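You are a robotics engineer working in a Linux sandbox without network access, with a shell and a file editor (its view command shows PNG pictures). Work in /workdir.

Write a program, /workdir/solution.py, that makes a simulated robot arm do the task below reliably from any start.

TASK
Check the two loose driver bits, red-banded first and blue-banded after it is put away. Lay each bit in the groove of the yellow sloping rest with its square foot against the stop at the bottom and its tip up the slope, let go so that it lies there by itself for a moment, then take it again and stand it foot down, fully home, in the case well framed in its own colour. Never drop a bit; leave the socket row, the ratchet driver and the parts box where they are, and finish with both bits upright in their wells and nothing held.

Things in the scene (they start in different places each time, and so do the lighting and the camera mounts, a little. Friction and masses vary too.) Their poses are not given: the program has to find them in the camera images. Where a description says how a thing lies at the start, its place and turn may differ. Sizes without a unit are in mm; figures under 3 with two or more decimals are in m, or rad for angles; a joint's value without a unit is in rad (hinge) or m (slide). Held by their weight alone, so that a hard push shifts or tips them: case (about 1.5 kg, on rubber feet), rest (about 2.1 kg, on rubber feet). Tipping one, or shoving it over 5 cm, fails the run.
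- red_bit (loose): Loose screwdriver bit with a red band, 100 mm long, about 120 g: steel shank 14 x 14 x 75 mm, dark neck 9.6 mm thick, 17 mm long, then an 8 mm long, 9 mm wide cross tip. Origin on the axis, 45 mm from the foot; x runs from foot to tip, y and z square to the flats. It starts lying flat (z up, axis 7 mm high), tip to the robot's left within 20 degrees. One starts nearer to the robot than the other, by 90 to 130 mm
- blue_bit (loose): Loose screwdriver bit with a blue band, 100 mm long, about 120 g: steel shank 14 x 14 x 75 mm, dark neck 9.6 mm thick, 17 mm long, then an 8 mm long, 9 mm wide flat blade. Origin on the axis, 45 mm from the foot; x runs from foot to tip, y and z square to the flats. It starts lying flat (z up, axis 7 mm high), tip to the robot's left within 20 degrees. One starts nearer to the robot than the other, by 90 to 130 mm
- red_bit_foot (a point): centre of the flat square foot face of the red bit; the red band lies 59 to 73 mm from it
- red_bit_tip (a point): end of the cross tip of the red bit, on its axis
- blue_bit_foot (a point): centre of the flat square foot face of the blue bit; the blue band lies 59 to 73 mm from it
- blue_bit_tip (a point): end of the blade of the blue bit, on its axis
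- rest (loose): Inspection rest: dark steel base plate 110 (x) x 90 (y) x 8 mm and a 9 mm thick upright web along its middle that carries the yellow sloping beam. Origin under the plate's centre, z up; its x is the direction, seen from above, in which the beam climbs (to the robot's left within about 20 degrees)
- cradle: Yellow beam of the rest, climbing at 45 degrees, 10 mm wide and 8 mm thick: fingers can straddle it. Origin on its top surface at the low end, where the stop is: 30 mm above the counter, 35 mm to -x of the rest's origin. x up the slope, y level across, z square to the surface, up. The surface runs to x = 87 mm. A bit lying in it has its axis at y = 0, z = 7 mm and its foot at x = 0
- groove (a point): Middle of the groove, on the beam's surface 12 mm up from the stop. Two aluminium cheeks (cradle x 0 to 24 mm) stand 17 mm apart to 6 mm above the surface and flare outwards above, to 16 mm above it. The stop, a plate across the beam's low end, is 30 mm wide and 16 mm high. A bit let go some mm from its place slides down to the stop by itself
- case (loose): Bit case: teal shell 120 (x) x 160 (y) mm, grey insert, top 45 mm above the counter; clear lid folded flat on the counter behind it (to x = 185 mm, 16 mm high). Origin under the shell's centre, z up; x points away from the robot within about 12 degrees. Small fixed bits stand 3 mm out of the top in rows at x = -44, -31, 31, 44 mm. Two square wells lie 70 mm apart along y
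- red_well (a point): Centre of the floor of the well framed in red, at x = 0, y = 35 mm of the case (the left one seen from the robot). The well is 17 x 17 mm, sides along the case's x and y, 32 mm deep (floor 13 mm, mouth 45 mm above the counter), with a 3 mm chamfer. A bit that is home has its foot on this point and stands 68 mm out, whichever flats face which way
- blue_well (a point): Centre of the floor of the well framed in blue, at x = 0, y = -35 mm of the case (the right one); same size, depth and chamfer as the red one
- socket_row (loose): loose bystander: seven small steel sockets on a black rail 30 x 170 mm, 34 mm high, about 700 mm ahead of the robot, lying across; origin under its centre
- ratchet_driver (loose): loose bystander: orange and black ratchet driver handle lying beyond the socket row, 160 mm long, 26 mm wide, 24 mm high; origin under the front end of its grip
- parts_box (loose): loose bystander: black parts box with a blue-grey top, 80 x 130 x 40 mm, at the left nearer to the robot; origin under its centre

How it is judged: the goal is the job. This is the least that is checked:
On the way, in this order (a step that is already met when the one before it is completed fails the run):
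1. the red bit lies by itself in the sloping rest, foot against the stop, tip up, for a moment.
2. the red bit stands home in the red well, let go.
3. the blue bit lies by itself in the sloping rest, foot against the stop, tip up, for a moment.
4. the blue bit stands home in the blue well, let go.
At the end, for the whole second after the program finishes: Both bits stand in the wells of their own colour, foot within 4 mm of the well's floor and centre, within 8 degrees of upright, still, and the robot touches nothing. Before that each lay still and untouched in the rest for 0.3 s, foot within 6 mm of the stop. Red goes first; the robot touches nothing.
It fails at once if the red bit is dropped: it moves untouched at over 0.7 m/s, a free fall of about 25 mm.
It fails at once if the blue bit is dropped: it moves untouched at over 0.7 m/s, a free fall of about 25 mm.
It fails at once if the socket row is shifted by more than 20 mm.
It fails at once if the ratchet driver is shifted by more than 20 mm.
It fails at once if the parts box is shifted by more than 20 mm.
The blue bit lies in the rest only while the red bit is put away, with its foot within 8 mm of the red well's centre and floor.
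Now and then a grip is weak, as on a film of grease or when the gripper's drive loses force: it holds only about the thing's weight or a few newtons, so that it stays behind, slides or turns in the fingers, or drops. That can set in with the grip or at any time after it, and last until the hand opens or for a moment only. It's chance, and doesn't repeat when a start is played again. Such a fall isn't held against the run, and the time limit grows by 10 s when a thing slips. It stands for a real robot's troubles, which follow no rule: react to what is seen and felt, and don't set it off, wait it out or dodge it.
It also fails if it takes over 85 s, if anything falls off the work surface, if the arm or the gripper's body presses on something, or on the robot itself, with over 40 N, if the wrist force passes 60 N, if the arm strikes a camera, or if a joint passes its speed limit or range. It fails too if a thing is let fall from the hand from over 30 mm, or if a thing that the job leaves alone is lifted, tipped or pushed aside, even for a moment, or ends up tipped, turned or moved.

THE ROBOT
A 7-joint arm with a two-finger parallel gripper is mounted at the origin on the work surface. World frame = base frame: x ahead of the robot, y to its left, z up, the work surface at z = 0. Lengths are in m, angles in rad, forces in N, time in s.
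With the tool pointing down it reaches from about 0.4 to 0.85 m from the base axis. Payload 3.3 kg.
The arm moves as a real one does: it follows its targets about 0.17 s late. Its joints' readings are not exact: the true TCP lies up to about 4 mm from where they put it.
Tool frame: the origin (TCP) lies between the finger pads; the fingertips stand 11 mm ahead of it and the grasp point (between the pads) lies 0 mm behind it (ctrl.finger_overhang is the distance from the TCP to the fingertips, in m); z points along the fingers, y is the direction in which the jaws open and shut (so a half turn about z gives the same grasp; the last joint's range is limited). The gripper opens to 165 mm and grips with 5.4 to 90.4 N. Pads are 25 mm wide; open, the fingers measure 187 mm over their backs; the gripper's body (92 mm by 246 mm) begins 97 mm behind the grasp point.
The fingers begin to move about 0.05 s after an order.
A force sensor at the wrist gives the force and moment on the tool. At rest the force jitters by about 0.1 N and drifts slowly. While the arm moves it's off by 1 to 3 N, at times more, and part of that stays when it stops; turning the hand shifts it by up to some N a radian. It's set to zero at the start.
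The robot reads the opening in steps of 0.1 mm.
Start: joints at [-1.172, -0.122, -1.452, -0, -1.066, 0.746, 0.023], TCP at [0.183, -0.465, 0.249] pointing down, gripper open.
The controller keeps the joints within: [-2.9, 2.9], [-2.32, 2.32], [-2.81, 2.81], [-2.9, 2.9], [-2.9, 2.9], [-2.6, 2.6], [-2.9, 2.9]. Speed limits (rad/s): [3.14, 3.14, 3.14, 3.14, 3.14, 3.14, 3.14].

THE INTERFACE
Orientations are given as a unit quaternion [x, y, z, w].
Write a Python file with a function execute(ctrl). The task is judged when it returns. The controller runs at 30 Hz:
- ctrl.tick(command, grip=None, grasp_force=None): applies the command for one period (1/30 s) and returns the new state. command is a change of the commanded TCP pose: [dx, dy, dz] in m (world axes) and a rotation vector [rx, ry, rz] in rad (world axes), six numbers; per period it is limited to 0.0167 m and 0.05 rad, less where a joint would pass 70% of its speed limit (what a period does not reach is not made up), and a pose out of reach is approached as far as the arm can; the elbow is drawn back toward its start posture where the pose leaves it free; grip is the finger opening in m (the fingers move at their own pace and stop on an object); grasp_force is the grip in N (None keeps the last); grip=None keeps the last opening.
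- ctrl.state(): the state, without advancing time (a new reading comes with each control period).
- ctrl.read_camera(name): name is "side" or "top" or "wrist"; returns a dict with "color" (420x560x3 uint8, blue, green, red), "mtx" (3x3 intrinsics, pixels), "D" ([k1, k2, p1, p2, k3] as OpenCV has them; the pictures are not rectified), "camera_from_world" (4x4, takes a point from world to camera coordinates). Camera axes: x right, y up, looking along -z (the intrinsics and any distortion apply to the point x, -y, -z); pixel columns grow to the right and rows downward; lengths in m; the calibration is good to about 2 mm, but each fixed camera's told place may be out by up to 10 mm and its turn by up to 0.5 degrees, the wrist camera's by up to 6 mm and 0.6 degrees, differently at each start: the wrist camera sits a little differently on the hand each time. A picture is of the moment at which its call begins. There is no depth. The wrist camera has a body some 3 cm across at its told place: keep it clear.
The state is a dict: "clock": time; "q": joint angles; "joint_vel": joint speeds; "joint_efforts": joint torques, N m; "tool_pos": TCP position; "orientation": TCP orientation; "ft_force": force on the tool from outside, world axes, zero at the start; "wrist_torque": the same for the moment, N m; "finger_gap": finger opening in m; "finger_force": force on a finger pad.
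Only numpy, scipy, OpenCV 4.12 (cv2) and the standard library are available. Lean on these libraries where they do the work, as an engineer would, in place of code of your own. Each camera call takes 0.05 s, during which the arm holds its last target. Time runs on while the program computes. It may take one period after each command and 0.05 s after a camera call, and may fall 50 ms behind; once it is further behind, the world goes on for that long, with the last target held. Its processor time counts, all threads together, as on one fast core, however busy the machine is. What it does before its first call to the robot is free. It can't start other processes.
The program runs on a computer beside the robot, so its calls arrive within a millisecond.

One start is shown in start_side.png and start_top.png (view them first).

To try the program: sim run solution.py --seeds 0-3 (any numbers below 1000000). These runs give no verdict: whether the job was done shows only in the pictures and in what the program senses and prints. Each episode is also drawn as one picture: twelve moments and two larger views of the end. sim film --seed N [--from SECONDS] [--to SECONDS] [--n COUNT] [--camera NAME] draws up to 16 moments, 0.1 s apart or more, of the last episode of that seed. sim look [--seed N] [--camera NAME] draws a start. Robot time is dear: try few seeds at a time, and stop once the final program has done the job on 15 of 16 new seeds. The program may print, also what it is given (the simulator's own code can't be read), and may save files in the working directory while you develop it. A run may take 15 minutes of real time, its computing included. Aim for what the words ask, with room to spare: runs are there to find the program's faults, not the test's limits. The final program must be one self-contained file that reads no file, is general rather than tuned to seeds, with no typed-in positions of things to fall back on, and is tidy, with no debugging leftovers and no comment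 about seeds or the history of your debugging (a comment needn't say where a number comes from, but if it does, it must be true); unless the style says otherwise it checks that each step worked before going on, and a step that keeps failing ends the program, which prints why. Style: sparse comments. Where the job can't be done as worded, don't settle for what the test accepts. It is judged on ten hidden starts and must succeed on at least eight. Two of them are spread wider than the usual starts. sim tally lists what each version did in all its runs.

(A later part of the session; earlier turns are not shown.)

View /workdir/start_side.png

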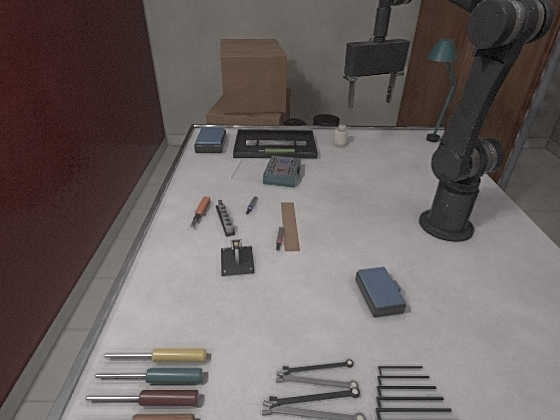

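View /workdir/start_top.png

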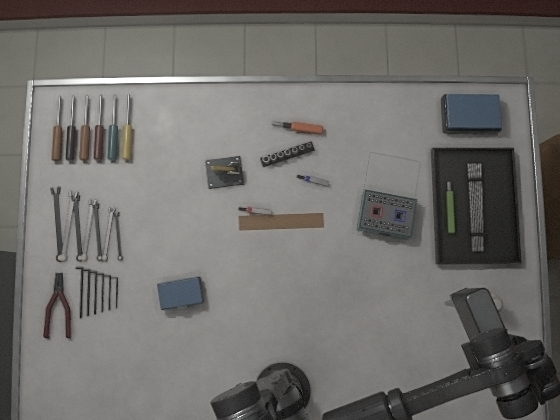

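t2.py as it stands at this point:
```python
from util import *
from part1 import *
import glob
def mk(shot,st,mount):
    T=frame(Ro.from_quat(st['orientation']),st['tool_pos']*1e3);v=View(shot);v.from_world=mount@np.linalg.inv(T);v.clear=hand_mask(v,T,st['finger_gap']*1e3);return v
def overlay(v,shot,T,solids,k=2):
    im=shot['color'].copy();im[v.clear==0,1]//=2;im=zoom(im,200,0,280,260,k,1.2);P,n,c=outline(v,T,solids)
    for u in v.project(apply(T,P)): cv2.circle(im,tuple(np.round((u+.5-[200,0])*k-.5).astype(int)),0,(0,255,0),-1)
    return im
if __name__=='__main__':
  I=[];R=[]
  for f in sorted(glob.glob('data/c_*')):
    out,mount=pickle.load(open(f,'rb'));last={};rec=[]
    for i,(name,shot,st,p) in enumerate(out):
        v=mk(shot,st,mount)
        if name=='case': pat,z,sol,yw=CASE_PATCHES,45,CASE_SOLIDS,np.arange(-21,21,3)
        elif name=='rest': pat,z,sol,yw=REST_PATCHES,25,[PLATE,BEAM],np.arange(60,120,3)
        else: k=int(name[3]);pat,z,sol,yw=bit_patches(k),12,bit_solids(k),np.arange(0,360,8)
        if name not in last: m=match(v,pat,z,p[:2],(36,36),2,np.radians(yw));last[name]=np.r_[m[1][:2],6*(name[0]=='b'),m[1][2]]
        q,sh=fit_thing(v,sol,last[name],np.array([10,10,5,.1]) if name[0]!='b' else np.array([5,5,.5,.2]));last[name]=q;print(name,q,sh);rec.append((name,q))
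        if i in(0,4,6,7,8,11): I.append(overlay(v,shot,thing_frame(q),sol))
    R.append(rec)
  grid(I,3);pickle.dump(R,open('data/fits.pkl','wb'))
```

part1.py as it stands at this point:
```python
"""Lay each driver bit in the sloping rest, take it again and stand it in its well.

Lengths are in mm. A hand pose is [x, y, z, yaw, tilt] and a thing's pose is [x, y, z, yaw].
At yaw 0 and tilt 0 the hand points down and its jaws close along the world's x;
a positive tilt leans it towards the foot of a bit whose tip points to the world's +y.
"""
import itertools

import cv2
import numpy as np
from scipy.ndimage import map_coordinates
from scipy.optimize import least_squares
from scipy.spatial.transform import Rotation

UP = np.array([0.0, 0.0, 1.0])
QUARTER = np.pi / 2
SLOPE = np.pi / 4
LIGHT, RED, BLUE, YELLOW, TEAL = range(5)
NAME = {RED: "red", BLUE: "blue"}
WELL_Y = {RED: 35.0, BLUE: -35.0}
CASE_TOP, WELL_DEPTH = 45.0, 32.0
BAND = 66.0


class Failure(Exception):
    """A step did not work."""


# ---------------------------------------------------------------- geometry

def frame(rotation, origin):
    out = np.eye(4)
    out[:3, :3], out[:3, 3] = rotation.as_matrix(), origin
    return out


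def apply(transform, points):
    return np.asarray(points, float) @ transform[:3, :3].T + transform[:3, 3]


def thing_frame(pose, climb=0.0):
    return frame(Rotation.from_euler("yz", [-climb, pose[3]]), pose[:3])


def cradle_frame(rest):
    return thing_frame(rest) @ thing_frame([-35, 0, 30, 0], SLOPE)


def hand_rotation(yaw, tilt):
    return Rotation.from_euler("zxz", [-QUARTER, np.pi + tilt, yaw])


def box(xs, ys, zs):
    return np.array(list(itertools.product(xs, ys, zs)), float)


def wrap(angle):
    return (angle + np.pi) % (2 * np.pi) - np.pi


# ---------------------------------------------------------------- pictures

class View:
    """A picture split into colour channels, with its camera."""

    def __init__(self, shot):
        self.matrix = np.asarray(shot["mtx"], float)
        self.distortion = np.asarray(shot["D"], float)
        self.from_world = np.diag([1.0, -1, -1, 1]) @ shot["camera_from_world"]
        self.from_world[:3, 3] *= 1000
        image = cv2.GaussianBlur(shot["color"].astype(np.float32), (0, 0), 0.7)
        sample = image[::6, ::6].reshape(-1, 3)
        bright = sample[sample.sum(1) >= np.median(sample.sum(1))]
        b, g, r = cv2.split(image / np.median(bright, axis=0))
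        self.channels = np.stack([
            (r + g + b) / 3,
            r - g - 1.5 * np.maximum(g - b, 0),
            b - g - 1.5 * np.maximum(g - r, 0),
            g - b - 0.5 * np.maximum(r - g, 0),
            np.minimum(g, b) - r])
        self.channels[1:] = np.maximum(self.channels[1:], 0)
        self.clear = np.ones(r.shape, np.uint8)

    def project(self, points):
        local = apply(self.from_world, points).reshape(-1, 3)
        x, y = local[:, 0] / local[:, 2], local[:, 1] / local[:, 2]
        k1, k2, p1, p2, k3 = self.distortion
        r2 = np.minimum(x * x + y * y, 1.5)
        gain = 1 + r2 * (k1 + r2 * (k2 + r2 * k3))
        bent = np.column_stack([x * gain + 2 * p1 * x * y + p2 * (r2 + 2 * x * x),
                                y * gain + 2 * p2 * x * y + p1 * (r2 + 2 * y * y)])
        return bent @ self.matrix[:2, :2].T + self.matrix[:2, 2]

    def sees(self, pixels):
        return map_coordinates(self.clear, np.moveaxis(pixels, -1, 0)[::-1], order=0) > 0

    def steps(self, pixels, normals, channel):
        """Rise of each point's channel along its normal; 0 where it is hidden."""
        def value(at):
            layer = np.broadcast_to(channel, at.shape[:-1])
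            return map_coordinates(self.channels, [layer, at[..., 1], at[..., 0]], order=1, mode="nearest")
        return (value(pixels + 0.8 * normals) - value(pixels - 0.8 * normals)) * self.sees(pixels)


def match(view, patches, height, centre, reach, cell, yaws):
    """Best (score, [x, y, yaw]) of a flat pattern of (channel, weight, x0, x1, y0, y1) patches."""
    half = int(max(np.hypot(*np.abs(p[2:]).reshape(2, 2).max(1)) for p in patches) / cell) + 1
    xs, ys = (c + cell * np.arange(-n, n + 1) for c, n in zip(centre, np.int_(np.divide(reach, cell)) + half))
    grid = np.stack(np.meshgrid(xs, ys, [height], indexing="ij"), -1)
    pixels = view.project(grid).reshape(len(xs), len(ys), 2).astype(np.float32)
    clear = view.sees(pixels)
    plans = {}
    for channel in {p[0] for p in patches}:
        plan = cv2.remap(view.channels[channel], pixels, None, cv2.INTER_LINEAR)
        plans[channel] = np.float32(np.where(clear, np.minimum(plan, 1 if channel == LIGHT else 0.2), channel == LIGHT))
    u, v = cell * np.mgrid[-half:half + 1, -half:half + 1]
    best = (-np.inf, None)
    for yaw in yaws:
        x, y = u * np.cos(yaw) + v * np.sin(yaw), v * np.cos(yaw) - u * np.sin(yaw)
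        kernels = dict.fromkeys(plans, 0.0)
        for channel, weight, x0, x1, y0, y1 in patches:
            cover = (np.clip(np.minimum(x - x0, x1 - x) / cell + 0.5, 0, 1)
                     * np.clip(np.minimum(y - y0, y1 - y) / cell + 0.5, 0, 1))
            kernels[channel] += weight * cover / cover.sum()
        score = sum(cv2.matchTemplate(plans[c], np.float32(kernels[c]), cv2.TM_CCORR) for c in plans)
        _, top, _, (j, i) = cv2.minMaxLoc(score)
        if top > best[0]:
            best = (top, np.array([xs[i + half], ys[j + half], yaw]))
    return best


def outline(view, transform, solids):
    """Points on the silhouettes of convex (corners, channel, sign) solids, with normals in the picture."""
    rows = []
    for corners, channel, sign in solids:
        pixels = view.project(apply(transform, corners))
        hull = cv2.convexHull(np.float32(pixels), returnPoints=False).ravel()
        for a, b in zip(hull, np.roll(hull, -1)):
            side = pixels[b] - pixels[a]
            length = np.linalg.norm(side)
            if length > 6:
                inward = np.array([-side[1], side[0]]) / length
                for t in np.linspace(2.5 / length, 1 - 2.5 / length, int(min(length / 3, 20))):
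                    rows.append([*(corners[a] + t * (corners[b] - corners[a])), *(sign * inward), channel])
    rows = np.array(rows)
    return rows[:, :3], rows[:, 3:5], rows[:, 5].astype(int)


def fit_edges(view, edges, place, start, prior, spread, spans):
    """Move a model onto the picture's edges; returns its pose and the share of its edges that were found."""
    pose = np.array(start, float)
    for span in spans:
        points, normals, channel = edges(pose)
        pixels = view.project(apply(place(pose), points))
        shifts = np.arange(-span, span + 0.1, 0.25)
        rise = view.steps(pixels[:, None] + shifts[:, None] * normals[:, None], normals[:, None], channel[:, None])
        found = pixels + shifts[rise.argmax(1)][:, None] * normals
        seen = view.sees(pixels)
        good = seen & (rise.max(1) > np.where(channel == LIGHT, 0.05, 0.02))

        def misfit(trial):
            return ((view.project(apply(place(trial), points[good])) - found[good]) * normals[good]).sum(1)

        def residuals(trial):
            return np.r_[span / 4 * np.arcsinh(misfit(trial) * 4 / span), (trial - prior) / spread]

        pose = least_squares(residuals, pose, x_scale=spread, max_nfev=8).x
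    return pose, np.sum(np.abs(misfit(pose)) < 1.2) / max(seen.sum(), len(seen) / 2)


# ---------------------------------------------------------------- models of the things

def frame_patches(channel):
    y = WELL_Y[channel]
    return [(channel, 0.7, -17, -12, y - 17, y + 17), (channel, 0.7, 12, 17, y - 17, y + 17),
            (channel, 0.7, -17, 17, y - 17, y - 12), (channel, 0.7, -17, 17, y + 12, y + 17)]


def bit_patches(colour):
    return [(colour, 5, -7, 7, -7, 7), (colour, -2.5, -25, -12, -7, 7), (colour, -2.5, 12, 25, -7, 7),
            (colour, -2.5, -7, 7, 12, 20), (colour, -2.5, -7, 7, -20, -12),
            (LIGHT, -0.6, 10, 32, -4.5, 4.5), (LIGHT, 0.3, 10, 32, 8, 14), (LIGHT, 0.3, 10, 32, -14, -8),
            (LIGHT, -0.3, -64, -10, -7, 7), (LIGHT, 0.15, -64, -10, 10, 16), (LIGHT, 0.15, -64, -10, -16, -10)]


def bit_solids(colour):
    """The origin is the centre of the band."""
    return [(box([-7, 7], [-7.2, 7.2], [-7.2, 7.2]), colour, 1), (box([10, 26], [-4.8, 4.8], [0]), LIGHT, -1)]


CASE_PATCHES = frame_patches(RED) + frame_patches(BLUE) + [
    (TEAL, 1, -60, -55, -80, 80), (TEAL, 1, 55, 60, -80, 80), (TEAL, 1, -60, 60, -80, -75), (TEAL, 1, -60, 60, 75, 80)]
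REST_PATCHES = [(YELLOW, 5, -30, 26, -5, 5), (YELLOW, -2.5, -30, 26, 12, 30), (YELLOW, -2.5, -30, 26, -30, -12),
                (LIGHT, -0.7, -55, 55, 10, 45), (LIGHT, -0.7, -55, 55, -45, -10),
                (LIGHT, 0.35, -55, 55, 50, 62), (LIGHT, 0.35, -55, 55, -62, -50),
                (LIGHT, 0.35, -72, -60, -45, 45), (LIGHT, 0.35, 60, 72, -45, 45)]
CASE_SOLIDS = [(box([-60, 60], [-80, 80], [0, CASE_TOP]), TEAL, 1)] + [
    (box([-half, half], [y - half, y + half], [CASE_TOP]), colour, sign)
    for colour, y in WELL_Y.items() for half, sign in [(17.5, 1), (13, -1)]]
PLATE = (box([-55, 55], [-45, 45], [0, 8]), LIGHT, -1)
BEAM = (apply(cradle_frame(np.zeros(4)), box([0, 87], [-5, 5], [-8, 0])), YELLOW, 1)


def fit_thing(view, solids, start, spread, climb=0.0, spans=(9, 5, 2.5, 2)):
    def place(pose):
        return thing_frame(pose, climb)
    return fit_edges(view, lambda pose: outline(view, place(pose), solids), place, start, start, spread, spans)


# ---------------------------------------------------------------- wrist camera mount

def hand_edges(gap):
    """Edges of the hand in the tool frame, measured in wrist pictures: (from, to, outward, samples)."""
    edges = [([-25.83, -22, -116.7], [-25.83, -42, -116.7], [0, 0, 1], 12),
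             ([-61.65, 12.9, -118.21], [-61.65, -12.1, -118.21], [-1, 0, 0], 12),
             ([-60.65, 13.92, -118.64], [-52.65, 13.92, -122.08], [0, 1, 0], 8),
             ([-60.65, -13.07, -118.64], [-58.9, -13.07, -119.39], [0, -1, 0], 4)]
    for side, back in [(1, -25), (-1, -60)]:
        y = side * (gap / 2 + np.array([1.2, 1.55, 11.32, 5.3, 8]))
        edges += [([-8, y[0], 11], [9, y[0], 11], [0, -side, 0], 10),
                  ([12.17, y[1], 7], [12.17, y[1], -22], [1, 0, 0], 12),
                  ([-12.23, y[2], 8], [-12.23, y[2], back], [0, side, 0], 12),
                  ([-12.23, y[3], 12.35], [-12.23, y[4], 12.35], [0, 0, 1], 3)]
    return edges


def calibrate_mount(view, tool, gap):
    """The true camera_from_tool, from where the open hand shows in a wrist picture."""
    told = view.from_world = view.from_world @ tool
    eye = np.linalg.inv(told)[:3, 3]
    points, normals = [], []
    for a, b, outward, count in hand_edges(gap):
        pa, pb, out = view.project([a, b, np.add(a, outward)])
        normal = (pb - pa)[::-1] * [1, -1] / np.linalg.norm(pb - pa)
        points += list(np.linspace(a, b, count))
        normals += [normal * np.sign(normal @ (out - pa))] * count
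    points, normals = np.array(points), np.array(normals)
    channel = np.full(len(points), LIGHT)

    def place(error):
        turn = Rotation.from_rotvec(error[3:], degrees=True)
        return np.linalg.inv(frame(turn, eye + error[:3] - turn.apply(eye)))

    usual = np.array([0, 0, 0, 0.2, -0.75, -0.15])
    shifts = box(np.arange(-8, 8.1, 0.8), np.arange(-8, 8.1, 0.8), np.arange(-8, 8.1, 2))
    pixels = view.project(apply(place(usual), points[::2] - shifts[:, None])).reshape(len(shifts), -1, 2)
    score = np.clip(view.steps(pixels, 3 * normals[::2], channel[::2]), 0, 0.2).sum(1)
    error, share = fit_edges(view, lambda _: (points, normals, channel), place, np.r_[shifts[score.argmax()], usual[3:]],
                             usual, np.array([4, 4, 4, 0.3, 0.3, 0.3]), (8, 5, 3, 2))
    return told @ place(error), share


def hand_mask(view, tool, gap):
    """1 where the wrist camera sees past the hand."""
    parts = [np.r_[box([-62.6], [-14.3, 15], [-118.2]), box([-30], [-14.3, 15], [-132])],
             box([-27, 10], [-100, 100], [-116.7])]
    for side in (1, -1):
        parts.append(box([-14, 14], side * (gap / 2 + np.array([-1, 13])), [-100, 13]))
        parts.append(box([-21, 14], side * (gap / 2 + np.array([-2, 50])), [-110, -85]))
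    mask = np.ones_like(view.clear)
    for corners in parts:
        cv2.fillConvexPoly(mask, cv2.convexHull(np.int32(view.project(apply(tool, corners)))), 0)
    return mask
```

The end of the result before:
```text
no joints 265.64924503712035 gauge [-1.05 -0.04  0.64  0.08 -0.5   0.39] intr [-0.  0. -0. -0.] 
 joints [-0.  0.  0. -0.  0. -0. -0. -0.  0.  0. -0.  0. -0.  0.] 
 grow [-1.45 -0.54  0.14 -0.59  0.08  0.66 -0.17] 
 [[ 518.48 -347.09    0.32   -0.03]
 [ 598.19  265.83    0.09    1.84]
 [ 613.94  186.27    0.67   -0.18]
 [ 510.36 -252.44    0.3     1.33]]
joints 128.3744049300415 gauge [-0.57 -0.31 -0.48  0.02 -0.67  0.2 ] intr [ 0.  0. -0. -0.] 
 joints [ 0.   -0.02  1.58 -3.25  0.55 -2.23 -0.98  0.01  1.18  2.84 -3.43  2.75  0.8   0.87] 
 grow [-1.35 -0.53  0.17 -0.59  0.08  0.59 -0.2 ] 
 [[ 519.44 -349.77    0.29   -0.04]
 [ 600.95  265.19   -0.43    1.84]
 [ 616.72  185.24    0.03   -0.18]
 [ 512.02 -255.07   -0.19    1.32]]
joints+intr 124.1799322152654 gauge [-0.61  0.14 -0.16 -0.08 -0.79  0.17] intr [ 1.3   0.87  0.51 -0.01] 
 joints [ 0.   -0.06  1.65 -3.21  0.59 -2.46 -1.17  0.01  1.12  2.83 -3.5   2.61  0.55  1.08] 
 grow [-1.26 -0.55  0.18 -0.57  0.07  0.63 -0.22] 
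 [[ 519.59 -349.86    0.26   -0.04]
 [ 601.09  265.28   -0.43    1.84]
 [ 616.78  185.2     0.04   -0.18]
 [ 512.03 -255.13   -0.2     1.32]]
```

```bash
cd /workdir; cat > gen.py <<'E'
from t2 import *
c=np.array([0,0,11.]);R=Ro.from_rotvec([0,-.7,.2],degrees=True);G=frame(R,c+[-.6,0,-.2]-R.apply(c));Gi=np.linalg.inv(G)
d=D[0];s=d['state'];v=View(d['wrist']);v.from_world=v.from_world@frame(Ro.from_quat(s['orientation']),s['tool_pos']*1e3)
rows=[]
for a,b,o,n in hand_edges(165.3):
    pa,pb,out=v.project([a,b,np.add(a,o)]);sd=pb-pa
    if np.array([-sd[1],sd[0]])@(out-pa)<0:a,b=b,a
    a,b=apply(Gi,[a,b]);rows.append('    (%s, %s, %d),'%(a.round(2).tolist(),b.round(2).tolist(),n))
table='\n'.join(rows)
s=open('part1.py').read()
a=s.index('def hand_edges');b=s.index('def hand_mask')
s=s[:a]+'''# Dark-to-light edges of the open hand in the tool frame, measured in wrist pictures: (from, to, samples).
HAND_EDGES = [
'''+table[:-1]+''']


def calibrate_mount(view, tool):
    """Correction of the wrist camera's told pose, from where the open hand shows in its picture."""
    told = view.from_world = view.from_world @ tool
    eye = np.linalg.inv(told)[:3, 3]
    points, normals = [], []
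    for a, b, count in HAND_EDGES:
        side = np.diff(view.project([a, b]), axis=0)[0]
        points += list(np.linspace(a, b, count))
        normals += [np.array([-side[1], side[0]]) / np.linalg.norm(side)] * count
    points, normals = np.array(points), np.array(normals)
    channel = np.full(len(points), LIGHT)

    def place(error):
        turn = Rotation.from_rotvec(error[3:], degrees=True)
        return np.linalg.inv(frame(turn, eye + error[:3] - turn.apply(eye)))

    shifts = box(np.arange(-9, 9.1, 0.9), np.arange(-9, 9.1, 0.9), np.arange(-8, 8.1, 2))
    pixels = view.project(points[::2] - shifts[:, None]).reshape(len(shifts), -1, 2)
    score = np.clip(view.steps(pixels, 3 * normals[::2], channel[::2]), 0, 0.2).sum(1)
    error, share = fit_edges(view, lambda _: (points, normals, channel), place, np.r_[shifts[score.argmax()], 0, 0, 0],
                             np.zeros(6), np.array([8, 8, 8, 0.6, 0.6, 0.6]), (8, 5, 3, 2))
    if share < 0.5:
        raise Failure("the wrist camera does not make out the hand")
    return told @ place(error) @ np.linalg.inv(told)


'''+s[b:]
s=s.replace("box([-62.6], [-14.3, 15], [-118.2]), box([-30], [-14.3, 15], [-132])","box([-63.6], [-14.3, 15.3], [-117.2]), box([-30], [-14.3, 15.3], [-131.5])").replace("box([-27, 10], [-100, 100], [-116.7])","box([-28, 10], [-100, 100], [-116])")
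s=s.replace("LIGHT, RED, BLUE, YELLOW, TEAL = range(5)","LIGHT, RED, BLUE, YELLOW, TEAL, STEEL, BUSY = range(7)")
s=s.replace('''        self.channels = np.stack([
            (r + g + b) / 3,''','''        light = (r + g + b) / 3
        self.channels = np.stack([
            light,''').replace('''            np.minimum(g, b) - r])
        self.channels[1:] = np.maximum(self.channels[1:], 0)''','''            np.minimum(g, b) - r,
            light + b - r,
            cv2.morphologyEx(light, cv2.MORPH_GRADIENT, np.ones((3, 3)))])
        self.channels[RED:STEEL] = np.maximum(self.channels[RED:STEEL], 0)''')
s=s.replace('''        return (value(pixels + 0.8 * normals) - value(pixels - 0.8 * normals)) * self.sees(pixels)''','''        rise = (value(pixels + 0.8 * normals) - value(pixels - 0.8 * normals)) * self.sees(pixels)
        return np.where(channel == STEEL, np.abs(rise), rise)''').replace("along its normal; 0 where it is hidden.","along its normal; steel may be lighter or darker than its ground.")
s=s.replace("box([-60, 60], [-80, 80], [0, CASE_TOP])","box([-59.1, 59.1], [-79.1, 79.1], [1, CASE_TOP])").replace("[(17.5, 1), (13, -1)]","[(17.15, 1), (12.9, -1)]").replace("box([-55, 55], [-45, 45], [0, 8])","box([-55.3, 55.3], [-45.3, 45.3], [0, 8])")
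a=s.index('def bit_solids');b=s.index('CASE_PATCHES =')
s=s[:a]+'''def bit_solids(colour):
    return [(box([-7, 7], [-7.2, 7.2], [0, 7.2]), colour, 1), (box([-BAND, -7], [-7, 7], [7]), STEEL, 1),
            (box([9, 34], [-4.7, 4.7], [0]), LIGHT, -1)]


'''+s[b:]
s=s.replace('''def fit_thing(view, solids, start, spread, climb=0.0, spans=(9, 5, 2.5, 2)):
    def place(pose):
        return thing_frame(pose, climb)
    return fit_edges(view, lambda pose: outline(view, place(pose), solids), place, start, start, spread, spans)
''','''def fit_thing(view, solids, start, spread, spans=(9, 5, 2.5, 2)):
    return fit_edges(view, lambda pose: outline(view, thing_frame(pose), solids), thing_frame,
                     start, start, np.array(spread), spans)


def fit_bit(view, colour, start):
    """Fits the bit from several headings, since shadows beside it make false edges."""
    fits = [fit_thing(view, bit_solids(colour), start + [0, 0, 0, turn], [5, 5, 0.1, 0.3], (4, 2.5, 2))
            for turn in (0, -0.1, 0.1)]
    return max(fits, key=lambda fit: fit[1])


def band_shows(view, colour, bit):
    """Whether the band covers the upper flat of a bit whose foot has the frame `bit`."""
    face = box(BAND + np.linspace(-6, 6, 9), np.linspace(-5, 5, 5), [7])
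    values = map_coordinates(view.channels[colour], view.project(apply(bit, face)).T[::-1], order=1)
    return np.mean(values > 0.06) > 0.7
''')
s=s.replace("and a thing's pose is [x, y, z, yaw].\n","and a thing's pose is [x, y, z, yaw];\nthat of a loose bit is of the centre of its band.\n")
open('part1.py','w').write(s)
E
cp part1.py part1_old.py; python3 gen.py
cat > t3.py <<'E'
from t2 import *
import time
E=[]
for d in D:
    s=d['state'];v=View(d['wrist']);T=frame(Ro.from_quat(s['orientation']),s['tool_pos']*1e3);told=v.from_world@T
    X=np.linalg.inv(calibrate_mount(v,T)@told);told=np.linalg.inv(told)
    E.append(np.r_[X[:3,3]-told[:3,3],Ro.from_matrix(X[:3,:3]@told[:3,:3].T).as_rotvec(degrees=True)])
E=np.array(E);print(E.mean(0),E.std(0),abs(E).max(0))
I=[]
for f in sorted(glob.glob('data/c_*')):
    out,_=pickle.load(open(f,'rb'));d=D[1] if out[0][3][1]<0 else D[2];s=d['state'];T=frame(Ro.from_quat(s['orientation']),s['tool_pos']*1e3);v=View(d['wrist']);told=v.from_world@T
    mount=calibrate_mount(v,T)@told;last={}
    for i,(name,shot,st,p) in enumerate(out):
        v=mk(shot,st,mount);t=time.time()
        if name=='case': pat,z,sol,yw=CASE_PATCHES,45,CASE_SOLIDS,np.arange(-21,21,3)
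        elif name=='rest': pat,z,sol,yw=REST_PATCHES,25,[PLATE,BEAM],np.arange(60,120,3)
        else: k=int(name[3]);pat,z,sol,yw=bit_patches(k),12,bit_solids(k),np.arange(0,360,8)
        if name not in last: m=match(v,pat,z,p[:2],(36,36),2,np.radians(yw));last[name]=np.r_[m[1][:2],6*(name[0]=='b'),m[1][2]]
        q,sh=fit_thing(v,sol,last[name],[10,10,5,.1]) if name[0]!='b' else fit_bit(v,k,last[name]);last[name]=q;print(name,q,round(sh,2),round(time.time()-t,2))
        if i in(6,7): I.append(overlay(v,shot,thing_frame(q),sol,3)[:600,100:560])
grid(I,4)
E
python3 t3.py
```

View /workdir/m.png

```text
[-1.1   0.69  1.05  0.1  -0.04 -0.3 ] [2.36 2.42 2.5  0.24 0.22 0.21] [4.69 5.94 4.95 0.51 0.47 0.64]
case [ 517.63 -347.06   -0.84   -0.04] 0.99 0.34
case [ 517.85 -347.16   -0.89   -0.04] 0.96 0.06
case [ 518.29 -347.5    -1.17   -0.04] 0.97 0.06
case [ 519.38 -347.     -0.59   -0.04] 1.0 0.06
case [ 518.63 -347.37    0.69   -0.03] 0.97 0.07
case [ 518.91 -348.28    1.65   -0.03] 0.84 0.06
bit1 [ 667.26 -114.16    5.99    1.31] 0.86 0.55
bit2 [529.97  71.55   5.98   1.15] 0.93 0.57
rest [597.19 265.78  -4.78   1.84] 0.93 0.3
rest [598.06 264.77  -5.68   1.83] 0.96 0.06
rest [599.16 266.14  -4.77   1.84] 0.9 0.06
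rest [597.55 263.37  -6.1    1.83] 0.86 0.05
rest [598.49 266.93  -1.4    1.84] 0.7 0.05
case [613.59 186.26  -0.34  -0.18] 0.98 0.35
case [613.68 186.19  -0.65  -0.18] 0.95 0.06
case [613.52 185.6   -1.14  -0.18] 1.0 0.06
case [613.92 186.24  -1.32  -0.18] 1.0 0.05
case [613.97 186.81   0.17  -0.18] 0.86 0.06
case [614.59 186.15   1.87  -0.18] 0.87 0.07
bit1 [537.77  15.46   6.     1.61] 0.88 0.56
bit2 [464.57  90.45   5.99   1.95] 0.97 0.54
rest [ 509.01 -252.38   -6.13    1.32] 0.89 0.29
rest [ 509.83 -252.9    -6.44    1.32] 0.91 0.05
rest [ 511.49 -252.54   -4.98    1.32] 0.87 0.05
rest [ 508.09 -254.42   -6.24    1.32] 0.92 0.05
rest [ 510.09 -256.45   -3.85    1.33] 0.61 0.05
```

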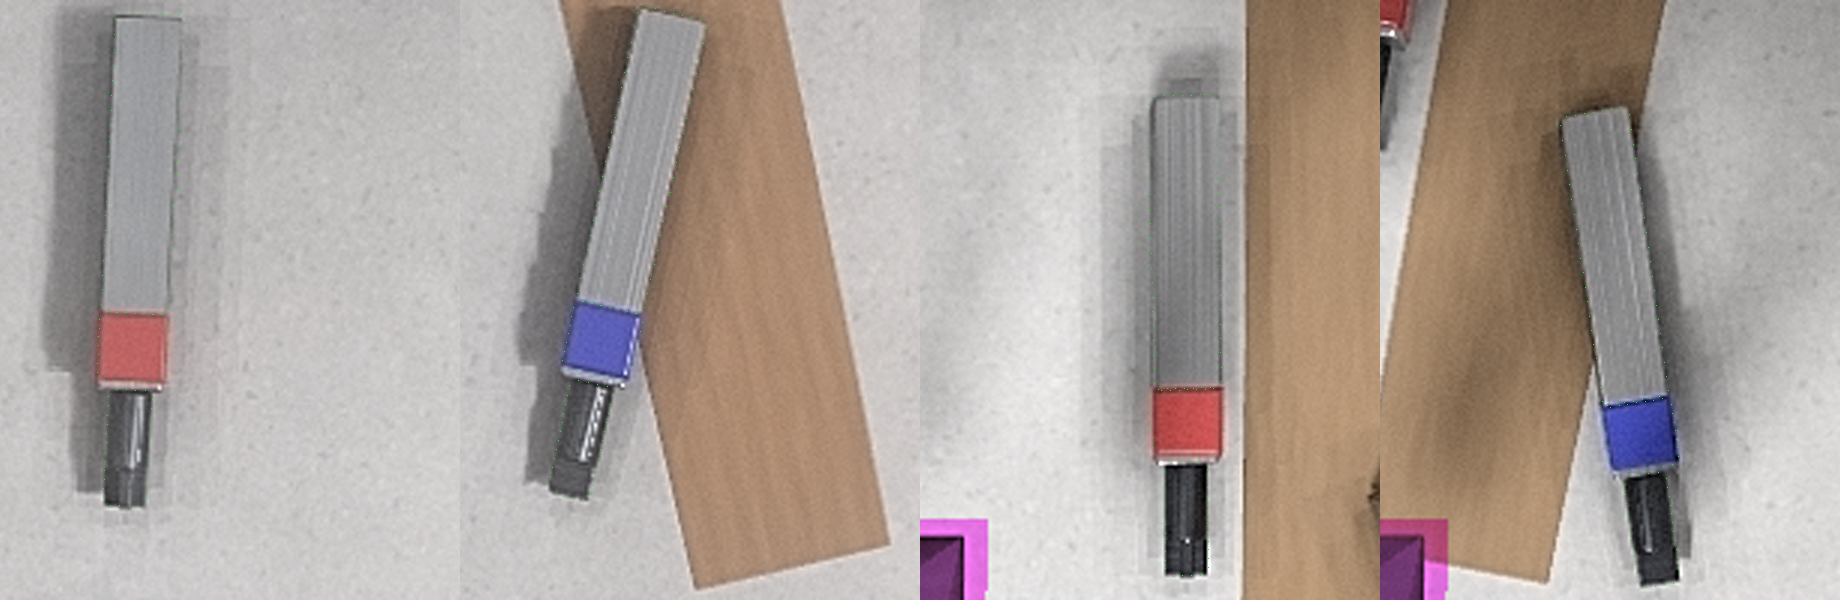

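```bash
cd /workdir; sed -i 's/box(\[-55.3, 55.3\], \[-45.3, 45.3\]/box([-54.6, 54.6], [-44.6, 44.6]/' part1.py
cat > part2.py <<'E'


# ---------------------------------------------------------------- the arm

RATE = 30
OPEN, FIRM, SOFT = 34.0, 50.0, 6.0
SHANK_GAP = (13.0, 15.5)


class Arm:
    def __init__(self, ctrl):
        self.ctrl = ctrl
        self.state = ctrl.state()
        self.opening = self.squeeze = None
        self.holding = False
        self.forces = []
        self.pose = np.zeros(5)
        self.zero = np.zeros(3)
        self.sync()

    @property
    def position(self):
        return 1000 * self.state["tool_pos"]

    @property
    def attitude(self):
        return Rotation.from_quat(self.state["orientation"])

    @property
    def tool(self):
        return frame(self.attitude, self.position)

    @property
    def gap(self):
        return 1000 * self.state["finger_gap"]

    @property
    def load(self):
        return self.state["ft_force"] - self.zero

    def sync(self):
        """Takes the resting arm's reading as its commanded pose."""
        self.state = self.ctrl.state()
        self.rotation = self.attitude
        axes = self.rotation.as_matrix()
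        yaw = self.pose[3] + wrap(np.arctan2(axes[1, 1], axes[0, 1]) - self.pose[3])
        self.pose = np.r_[self.position, yaw, np.arctan2(axes[2, 0], -axes[2, 2])]

    def step(self, pose):
        rotation = hand_rotation(*pose[3:])
        command = np.r_[(pose[:3] - self.pose[:3]) / 1000, (rotation * self.rotation.inv()).as_rotvec()]
        grip = None if self.opening is None else self.opening / 1000
        self.state = self.ctrl.tick(command, grip=grip, grasp_force=self.squeeze)
        self.pose, self.rotation = np.array(pose, float), rotation
        self.forces = self.forces[-3:] + [self.state["ft_force"]]

    def check_hold(self):
        if self.holding and self.gap < SHANK_GAP[0]:
            raise Failure("the bit slipped from the fingers")

    def wait(self, ticks):
        for _ in range(ticks):
            self.step(self.pose)

    def tare(self):
        self.zero = np.mean(self.forces, axis=0)

    def move(self, *poses, pace=1.0):
        """Runs through the poses with rounded corners and comes to rest at the last."""
        for _ in range(3):
            self.follow(np.diff([self.pose, *poses], axis=0), pace)
            for tick in range(20):
                self.wait(1)
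                self.check_hold()
                if tick >= 7 and np.abs(self.state["joint_vel"]).max() < 0.02:
                    break
            if (np.linalg.norm(self.position - self.pose[:3]) < 3.5
                    and (self.attitude * self.rotation.inv()).magnitude() < 0.012):
                return self.tare()
            self.sync()
            poses = poses[-1:]
        raise Failure("the arm does not reach its pose")

    def follow(self, legs, pace):
        length, turn = np.linalg.norm(legs[:, :3], axis=1), np.linalg.norm(legs[:, 3:], axis=1)
        spans = np.max([length / 270, np.sqrt(length / 260), turn / 0.8, np.sqrt(turn / 0.9), 0 * turn + 0.1], 0) / pace
        begins = np.r_[0, np.cumsum(spans[:-1] - 0.35 * np.minimum(spans[:-1], spans[1:]))]
        start = self.pose
        for t in np.arange(1, (begins[-1] + spans[-1]) * RATE + 1) / RATE:
            done = 0.5 - 0.5 * np.cos(np.pi * np.clip((t - begins) / spans, 0, 1))
            self.step(start + done @ legs)
            self.check_hold()

    def shift(self, offset, pace=1.0):
        self.move(self.pose + np.r_[offset, 0, 0], pace=pace)

    def press(self, direction, distance, speed=18.0, limit=3.5):
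        """Creeps on, giving way sideways, until it meets `limit` N; returns the force met, or None."""
        ticks = int(np.ceil(distance / speed * RATE))
        for tick in range(ticks + 6):
            load = self.load
            sideways = load - (load @ direction) * direction
            if -load @ direction > limit or np.linalg.norm(sideways) > limit + 4:
                lead = (self.pose[:3] - self.position) @ direction
                self.step(self.pose - np.r_[(lead + 0.6) * direction, 0, 0])
                return load
            advance = distance / ticks if tick < ticks else 0
            self.step(self.pose + np.r_[advance * direction + give(sideways), 0, 0])
            self.check_hold()
        return None

    def grasp(self):
        self.tare()
        self.opening, self.squeeze = 0.0, 15.0
        jaws = self.rotation.apply([0, 1, 0])
        still = 0
        for tick in range(45):
            before = self.gap
            self.step(self.pose + np.r_[give(jaws * (self.load @ jaws)), 0, 0])
            still = still + 1 if tick > 4 and abs(self.gap - before) < 0.15 else 0
            if still >= 3:
                self.squeeze = FIRM
            if still >= 8:
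                break
        if not SHANK_GAP[0] < self.gap < SHANK_GAP[1]:
            self.release()
            raise Failure("the fingers did not close on the shank")
        self.holding = True

    def release(self):
        self.holding = False
        self.opening, self.squeeze = OPEN, FIRM
        self.wait(9)


def give(force):
    """How far the hand yields to a force in one period."""
    size = np.linalg.norm(force)
    return force / max(size, 1e-9) * 0.035 * np.clip(size - 1.0, 0, 8)


# ---------------------------------------------------------------- the job

CLEAR_HEIGHT = 142.0
FIRST_GRIP, SECOND_GRIP = 42.0, 55.0
REGRASP_TILT = -np.pi / 8
WELL_TILT = REGRASP_TILT + SLOPE
WORKSPACE = ((570, 0), (270, 480))
ALL_ROUND = np.radians(np.arange(0, 360, 12))


class Job:
    def __init__(self, ctrl):
        self.ctrl = ctrl
        state = ctrl.state()
        wrist = View(ctrl.read_camera("wrist"))
        self.overview = top = View(ctrl.read_camera("top"))
        self.mount = calibrate_mount(wrist, frame(Rotation.from_quat(state["orientation"]), 1000 * state["tool_pos"]))
        self.counter, self.touched = 0.0, False
        self.case = self.spot("case", top, CASE_PATCHES, CASE_TOP, 4, np.radians(np.arange(-42, 43, 6)))
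        self.rest = self.spot("rest", top, REST_PATCHES, 30, 5, np.radians(np.arange(26, 155, 8)))
        self.bits = {colour: self.spot(f"{name} bit", top, bit_patches(colour), 10, 3, ALL_ROUND[1:15]) + [0, 0, 7, 0]
                     for colour, name in NAME.items()}
        self.case_view = self.rest_view = None
        self.stored = []
        self.hold = None
        self.arm = Arm(ctrl)
        self.arm.opening = OPEN

    @staticmethod
    def spot(name, view, patches, height, cell, yaws):
        score, (x, y, yaw) = match(view, patches, height, *WORKSPACE, cell, yaws)
        if score < 0.35:
            raise Failure(f"the {name} is not to be seen")
        return np.array([x, y, 0, yaw])

    def well(self, colour):
        """Frame of the foot of a bit that is home."""
        return thing_frame(self.case) @ thing_frame([0, WELL_Y[colour], CASE_TOP - WELL_DEPTH, QUARTER], QUARTER)

    def groove(self):
        """Frame of the foot of a bit that lies in the rest."""
        return cradle_frame(self.rest) @ thing_frame([0, 0, 7, 0])

    # ---- looking

    def travel(self, pose):
        """Moves the empty hand over everything that stands on the counter."""
        via = []
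        if self.arm.pose[2] < CLEAR_HEIGHT - 5:
            via.append(np.r_[self.arm.pose[:2], CLEAR_HEIGHT, self.arm.pose[3:]])
        if pose[2] < CLEAR_HEIGHT - 5:
            via.append(np.r_[pose[:2], CLEAR_HEIGHT, pose[3:]])
        self.arm.move(*via, pose)

    def look(self, point, yaw, tilt, aside=-55.0, height=CLEAR_HEIGHT):
        """A wrist picture with the point in the part that the hand leaves free."""
        rotation = hand_rotation(yaw, tilt)
        near, ray = point - rotation.apply([-55, aside, 0]), rotation.apply([0, 0, 1])
        self.travel(np.r_[near + ray * (height - near[2]) / ray[2], yaw, tilt])
        view = View(self.ctrl.read_camera("wrist"))
        view.from_world = self.mount @ view.from_world
        view.clear = hand_mask(view, self.arm.tool, self.arm.gap)
        return view

    def look_at_case(self, tilt=WELL_TILT):
        return self.look(self.case[:3] + CASE_TOP * UP, self.case[3], tilt, -65)

    def look_at_rest(self, tilt=REGRASP_TILT):
        return self.look(self.rest[:3] + 35 * UP, self.rest[3] - QUARTER, tilt)

    def refit(self, view, solids, pose):
        """The thing's pose refined on the counter's height, or None if its outline is not there."""
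        pose, share = fit_thing(view, solids, np.r_[pose[:2], self.counter, pose[3]], [10, 10, 0.2, 0.1])
        return pose if share > 0.45 else None

    def measure(self, name, look, tilts, patches, height, solids, pose):
        for tilt in tilts:
            view = look(tilt)
            _, (x, y, yaw) = match(view, patches, height, pose[:2], (40, 40), 2.5, pose[3] + np.radians(np.arange(-12, 13, 3)))
            found = self.refit(view, solids, np.array([x, y, 0, yaw]))
            if found is not None:
                return found, view
        raise Failure(f"the wrist camera does not make out the {name}")

    def survey(self):
        def case():
            self.case, self.case_view = self.measure("case", self.look_at_case, (WELL_TILT, 0, -0.2),
                                                     CASE_PATCHES, CASE_TOP, CASE_SOLIDS, self.case)

        def rest():
            self.rest, self.rest_view = self.measure("rest", self.look_at_rest, (0, 0.2, -0.2),
                                                     REST_PATCHES, 25, [PLATE, BEAM], self.rest)

        for measure in (case, rest) if self.case[1] < self.rest[1] else (rest, case):
            measure()

    def set_counter(self, height):
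        self.counter, self.touched = height, True
        self.update_case(self.case_view)
        self.update_rest(self.rest_view, [PLATE, BEAM])

    def update_case(self, view):
        found = self.refit(view, CASE_SOLIDS, self.case)
        self.case = self.case if found is None else found

    def update_rest(self, view, solids):
        found = self.refit(view, solids, self.rest)
        self.rest = self.rest if found is None else found

    def lies_in_rest(self, colour):
        for tilt in (REGRASP_TILT, 0):
            view = self.look_at_rest(tilt)
            self.update_rest(view, [PLATE])
            if band_shows(view, colour, self.groove()):
                return True
        return False

    def stands_in_well(self, colour):
        for tilt in (WELL_TILT, WELL_TILT + 0.2):
            view = self.look(apply(self.well(colour), [45, 0, 0]), self.case[3], tilt, -60)
            if band_shows(view, colour, self.well(colour)):
                self.update_case(view)
                return True
        return False

    # ---- handling

    def hand_yaw(self, bit):
        """The yaw nearest to the bit's that the last joint allows; the closing jaws make up the rest."""
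        middle = np.arctan2(bit[1], bit[0]) + QUARTER
        return middle + np.clip(wrap(bit[3] - QUARTER - middle), -2.75, 2.75)

    def measure_bit(self, colour):
        bit = self.bits[colour]
        for aside in (-35, -50, -25):
            yaw = self.hand_yaw(bit)
            view = self.look(apply(thing_frame(bit), [-12, 0, 0]), yaw, 0, aside, max(CLEAR_HEIGHT, bit[2] + 100))
            score, (x, y, turn) = match(view, bit_patches(colour), bit[2] + 5, bit[:2], (40, 40), 2, ALL_ROUND)
            if score > 0.5:
                bit, share = fit_bit(view, colour, np.array([x, y, bit[2], turn]))
                if share > 0.55 and abs(self.hand_yaw(bit) - yaw) < 0.6:
                    self.bits[colour] = bit
                    return bit
        raise Failure(f"the wrist camera does not make out the {NAME[colour]} bit")

    def pick(self, colour):
        arm = self.arm
        bit = self.measure_bit(colour)
        yaw, tilt = self.hand_yaw(bit), 0.0
        centre = apply(thing_frame(bit), [FIRST_GRIP - BAND, 0, 0])
        for other in self.stored:
            along, across, _ = hand_rotation(yaw, 0).inv().apply(self.well(other)[:3, 3] - centre)
            if abs(along) < 80 and abs(across) < 140:
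                tilt = 0.25 * np.sign(along)
        overhang = 11 * np.cos(tilt) + 12.5 * abs(np.sin(tilt))
        floor = centre[2] - 7 + self.counter * (not self.touched)
        self.travel(np.r_[centre[:2], floor + overhang + 20, yaw, tilt])
        arm.press(-UP, 13, 45)
        if arm.press(-UP, 13) is None:
            raise Failure("nothing was felt under the bit")
        floor = arm.position[2] - overhang
        if floor > centre[2] - 1:
            raise Failure("a finger landed on something beside the bit")
        if not self.touched:
            self.set_counter(floor)
        arm.follow(np.array([[0, 0, 0.8, 0, 0]]), 1)
        arm.grasp()
        centre[2] = floor + 7
        self.hold = (arm.attitude.inv().apply(centre - arm.position) * [1, 0, 1], tilt)

    def lay_in_rest(self):
        arm = self.arm
        offset, tilt = self.hold
        groove = self.groove()
        along, normal = groove[:3, 0], groove[:3, 2]
        attitude = [self.rest[3] - QUARTER, tilt + SLOPE]
        seat = apply(groove, [FIRST_GRIP, 0, 0]) - hand_rotation(*attitude).apply(offset)
        hover = seat + 9 * along + 22 * normal
        arm.move(np.r_[arm.pose[:2], CLEAR_HEIGHT, arm.pose[3:]], np.r_[hover[:2], CLEAR_HEIGHT + 10, attitude], np.r_[hover, attitude])

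        def height():
            return (arm.position - seat) @ normal

        arm.press(-normal, 26)
        log("beam", height())
        force = arm.press(-along, 14)
        log("stop", (arm.position - seat) @ groove[:3, :3], force)
        arm.wait(3)
        arm.release()
        arm.follow(np.array([np.r_[25 * normal, 0, 0]]), 1)

    def take_from_rest(self):
        arm = self.arm
        groove = self.groove()
        attitude = [self.rest[3] - QUARTER, REGRASP_TILT]
        centre = apply(groove, [SECOND_GRIP, 0, 0])
        ray = hand_rotation(*attitude).apply([0, 0, 1])
        arm.move(np.r_[centre - 70 * ray, attitude], np.r_[centre, attitude])
        arm.grasp()
        log("regrasp", (arm.position - centre) @ groove[:3, :3])
        self.hold = (arm.attitude.inv().apply(centre - arm.position) * [1, 0, 1], REGRASP_TILT)
        arm.follow(np.array([np.r_[20 * groove[:3, 2] + 6 * groove[:3, 0], 0, 0]]), 0.7)

    def stand_in_well(self, colour):
        arm = self.arm
        well = self.well(colour)
        attitude = [self.case[3], WELL_TILT]
        home = apply(well, [SECOND_GRIP, 0, 0]) - hand_rotation(*attitude).apply(self.hold[0])
        lifted = np.r_[arm.pose[:2], CLEAR_HEIGHT, arm.pose[3], WELL_TILT]
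        hover = np.r_[home[:2], CLEAR_HEIGHT, attitude]
        aside = np.array([-60, 0, 0, 0, 0])
        arm.move(lifted, lifted + aside, hover + aside, hover, np.r_[home + (WELL_DEPTH + 22) * UP, attitude])
        for _ in range(5):
            force = arm.press(-UP, arm.pose[2] - home[2] + 4, 22)
            short = arm.position[2] - home[2]
            log("well", arm.position - home, force)
            if force is None or short < 3:
                break
            if np.linalg.norm(force[:2]) < 1:
                raise Failure("the bit does not go into its well")
            arm.shift(np.r_[1.5 * force[:2] / np.linalg.norm(force[:2]), 1.5])
        else:
            raise Failure("the bit does not go into its well")
        arm.wait(3)
        arm.release()
        arm.follow(np.array([[0, 0, 55, 0, 0]]), 1)

    def put_away(self, colour):
        self.pick(colour)
        self.lay_in_rest()
        if not self.lies_in_rest(colour):
            raise Failure("not in rest")
        self.take_from_rest()
        self.stand_in_well(colour)
        if not self.stands_in_well(colour):
            raise Failure("not in well")
        self.stored.append(colour)


def execute(ctrl):
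    try:
        job = Job(ctrl)
        job.survey()
        for colour in (RED, BLUE):
            job.put_away(colour)
    except Failure as failure:
        print(f"Stopped: {failure}")
E
cat > rec.py <<'E'

import pickle,zlib,traceback
np.set_printoptions(precision=2,suppress=True,linewidth=200)
class Rec:
    def __init__(s,c): s.c=c;s.shots=[];s.log=[];s.finger_overhang=c.finger_overhang
    def state(s): return s.c.state()
    def tick(s,cmd,grip=None,grasp_force=None):
        grip,grasp_force=INJECT(s,grip,grasp_force)
        st=s.c.tick(cmd,grip=grip,grasp_force=grasp_force);s.log.append((st,cmd,grip,grasp_force));return st
    def read_camera(s,n):
        st=s.c.state();x=s.c.read_camera(n);s.shots.append((n,x,st));return x
def INJECT(s,g,f): return g,f
def log(*a): print('%.1f'%REC.c.state()['clock'],*[round(float(x),2) if isinstance(x,(float,np.floating)) else x for x in a])
def _trace(cls,name,show):
    f=getattr(cls,name)
    def g(self,*a,**k):
        r=f(self,*a,**k);log(name,*show(self,r));return r
    setattr(cls,name,g)
_trace(Job,'set_counter',lambda s,r:(s.counter,s.case,s.rest))
_trace(Job,'measure_bit',lambda s,r:(r,))
_trace(Job,'lies_in_rest',lambda s,r:(r,s.rest))
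_trace(Job,'stands_in_well',lambda s,r:(r,s.case))
_execute=execute
def execute(ctrl):
    global REC
    REC=Rec(ctrl)
    try:_execute(REC)
    except Exception: print(traceback.format_exc())
    finally:
        h=zlib.crc32(REC.shots[1][1]['color'].tobytes());print('ID',h);pickle.dump((REC.shots,REC.log),open(f'data/r_{h}.pkl','wb'))
E
cat > go.sh <<'E'
cat part1.py part2.py > solution.py; cat solution.py rec.py $2 > dev.py; sim run dev.py --seeds $1 > o.txt; cat o.txt
awk '/^seed [0-9]+: /{s=$2;sub(":","",s)} /ID /{print "mv data/r_"$2".pkl data/run"s".pkl"}' o.txt | sh
E
sh go.sh 1-2
```

```text
seed 1: ran (49.73 s, 1.18 s of it while the program computed)
  peaks (forces smoothed over 0.04 s; joint_speed as a share of its limit): {'wrist_N': 14.16, 'joint_speed': 0.42}
  printed:
    7.6 measure_bit [ 666.82 -113.91    6.99    1.31]
    10.4 set_counter -1.53 [ 518.31 -346.68   -1.21   -0.04] [597.36 266.05  -1.48   1.83]
    14.9 beam 1.24
    14.9 stop [ 8.6  -0.68  1.23] [ 1.15 -6.01  7.43]
    17.9 lies_in_rest True [597.21 265.01  -1.55   1.84]
    19.6 regrasp [ 0.35 -0.62 -0.89]
    26.7 well [-0.05  0.81  1.04] [-0.32 -2.77  7.79]
    28.6 stands_in_well True [ 518.36 -346.72   -1.34   -0.04]
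    30.6 measure_bit [529.56  72.02   6.99   1.15]
    37.5 beam -1.2
    37.8 stop [ 7.38 -1.01 -2.59] [3.36 0.32 6.12]
    40.8 lies_in_rest True [597.3  264.9   -1.54   1.83]
    42.6 regrasp [ 0.29 -0.63 -1.3 ]
    48.4 well [-0.21  0.62 32.6 ] [-0.21 -0.26  6.27]
    Stopped: the bit does not go into its well
    ID 1350993444
seed 2: ran (24.72 s, 0.56 s of it while the program computed)
  peaks (forces smoothed over 0.04 s; joint_speed as a share of its limit): {'wrist_N': 12.5, 'joint_speed': 0.47}
  printed:
    6.3 measure_bit [537.53  15.63   7.     1.62]
    8.8 set_counter -1.53 [613.68 187.48  -1.25  -0.18] [ 509.71 -252.33   -1.57    1.32]
    12.6 beam 7.02
    13.3 stop [ 1.92 -0.16  7.55] [1.84 1.46 4.15]
    16.2 lies_in_rest True [ 508.66 -252.91   -1.55    1.32]
    18.0 regrasp [ 1.62 -0.76 -0.87]
    23.4 well [ 0.73  1.71 31.81] [-0.45  0.21  4.83]
    Stopped: the bit does not go into its well
    ID 891252204
seed 1 drawn, picture: /workdir/pics/film_54_1.png
seed 2 drawn, picture: /workdir/pics/film_54_2.png
2 run
```

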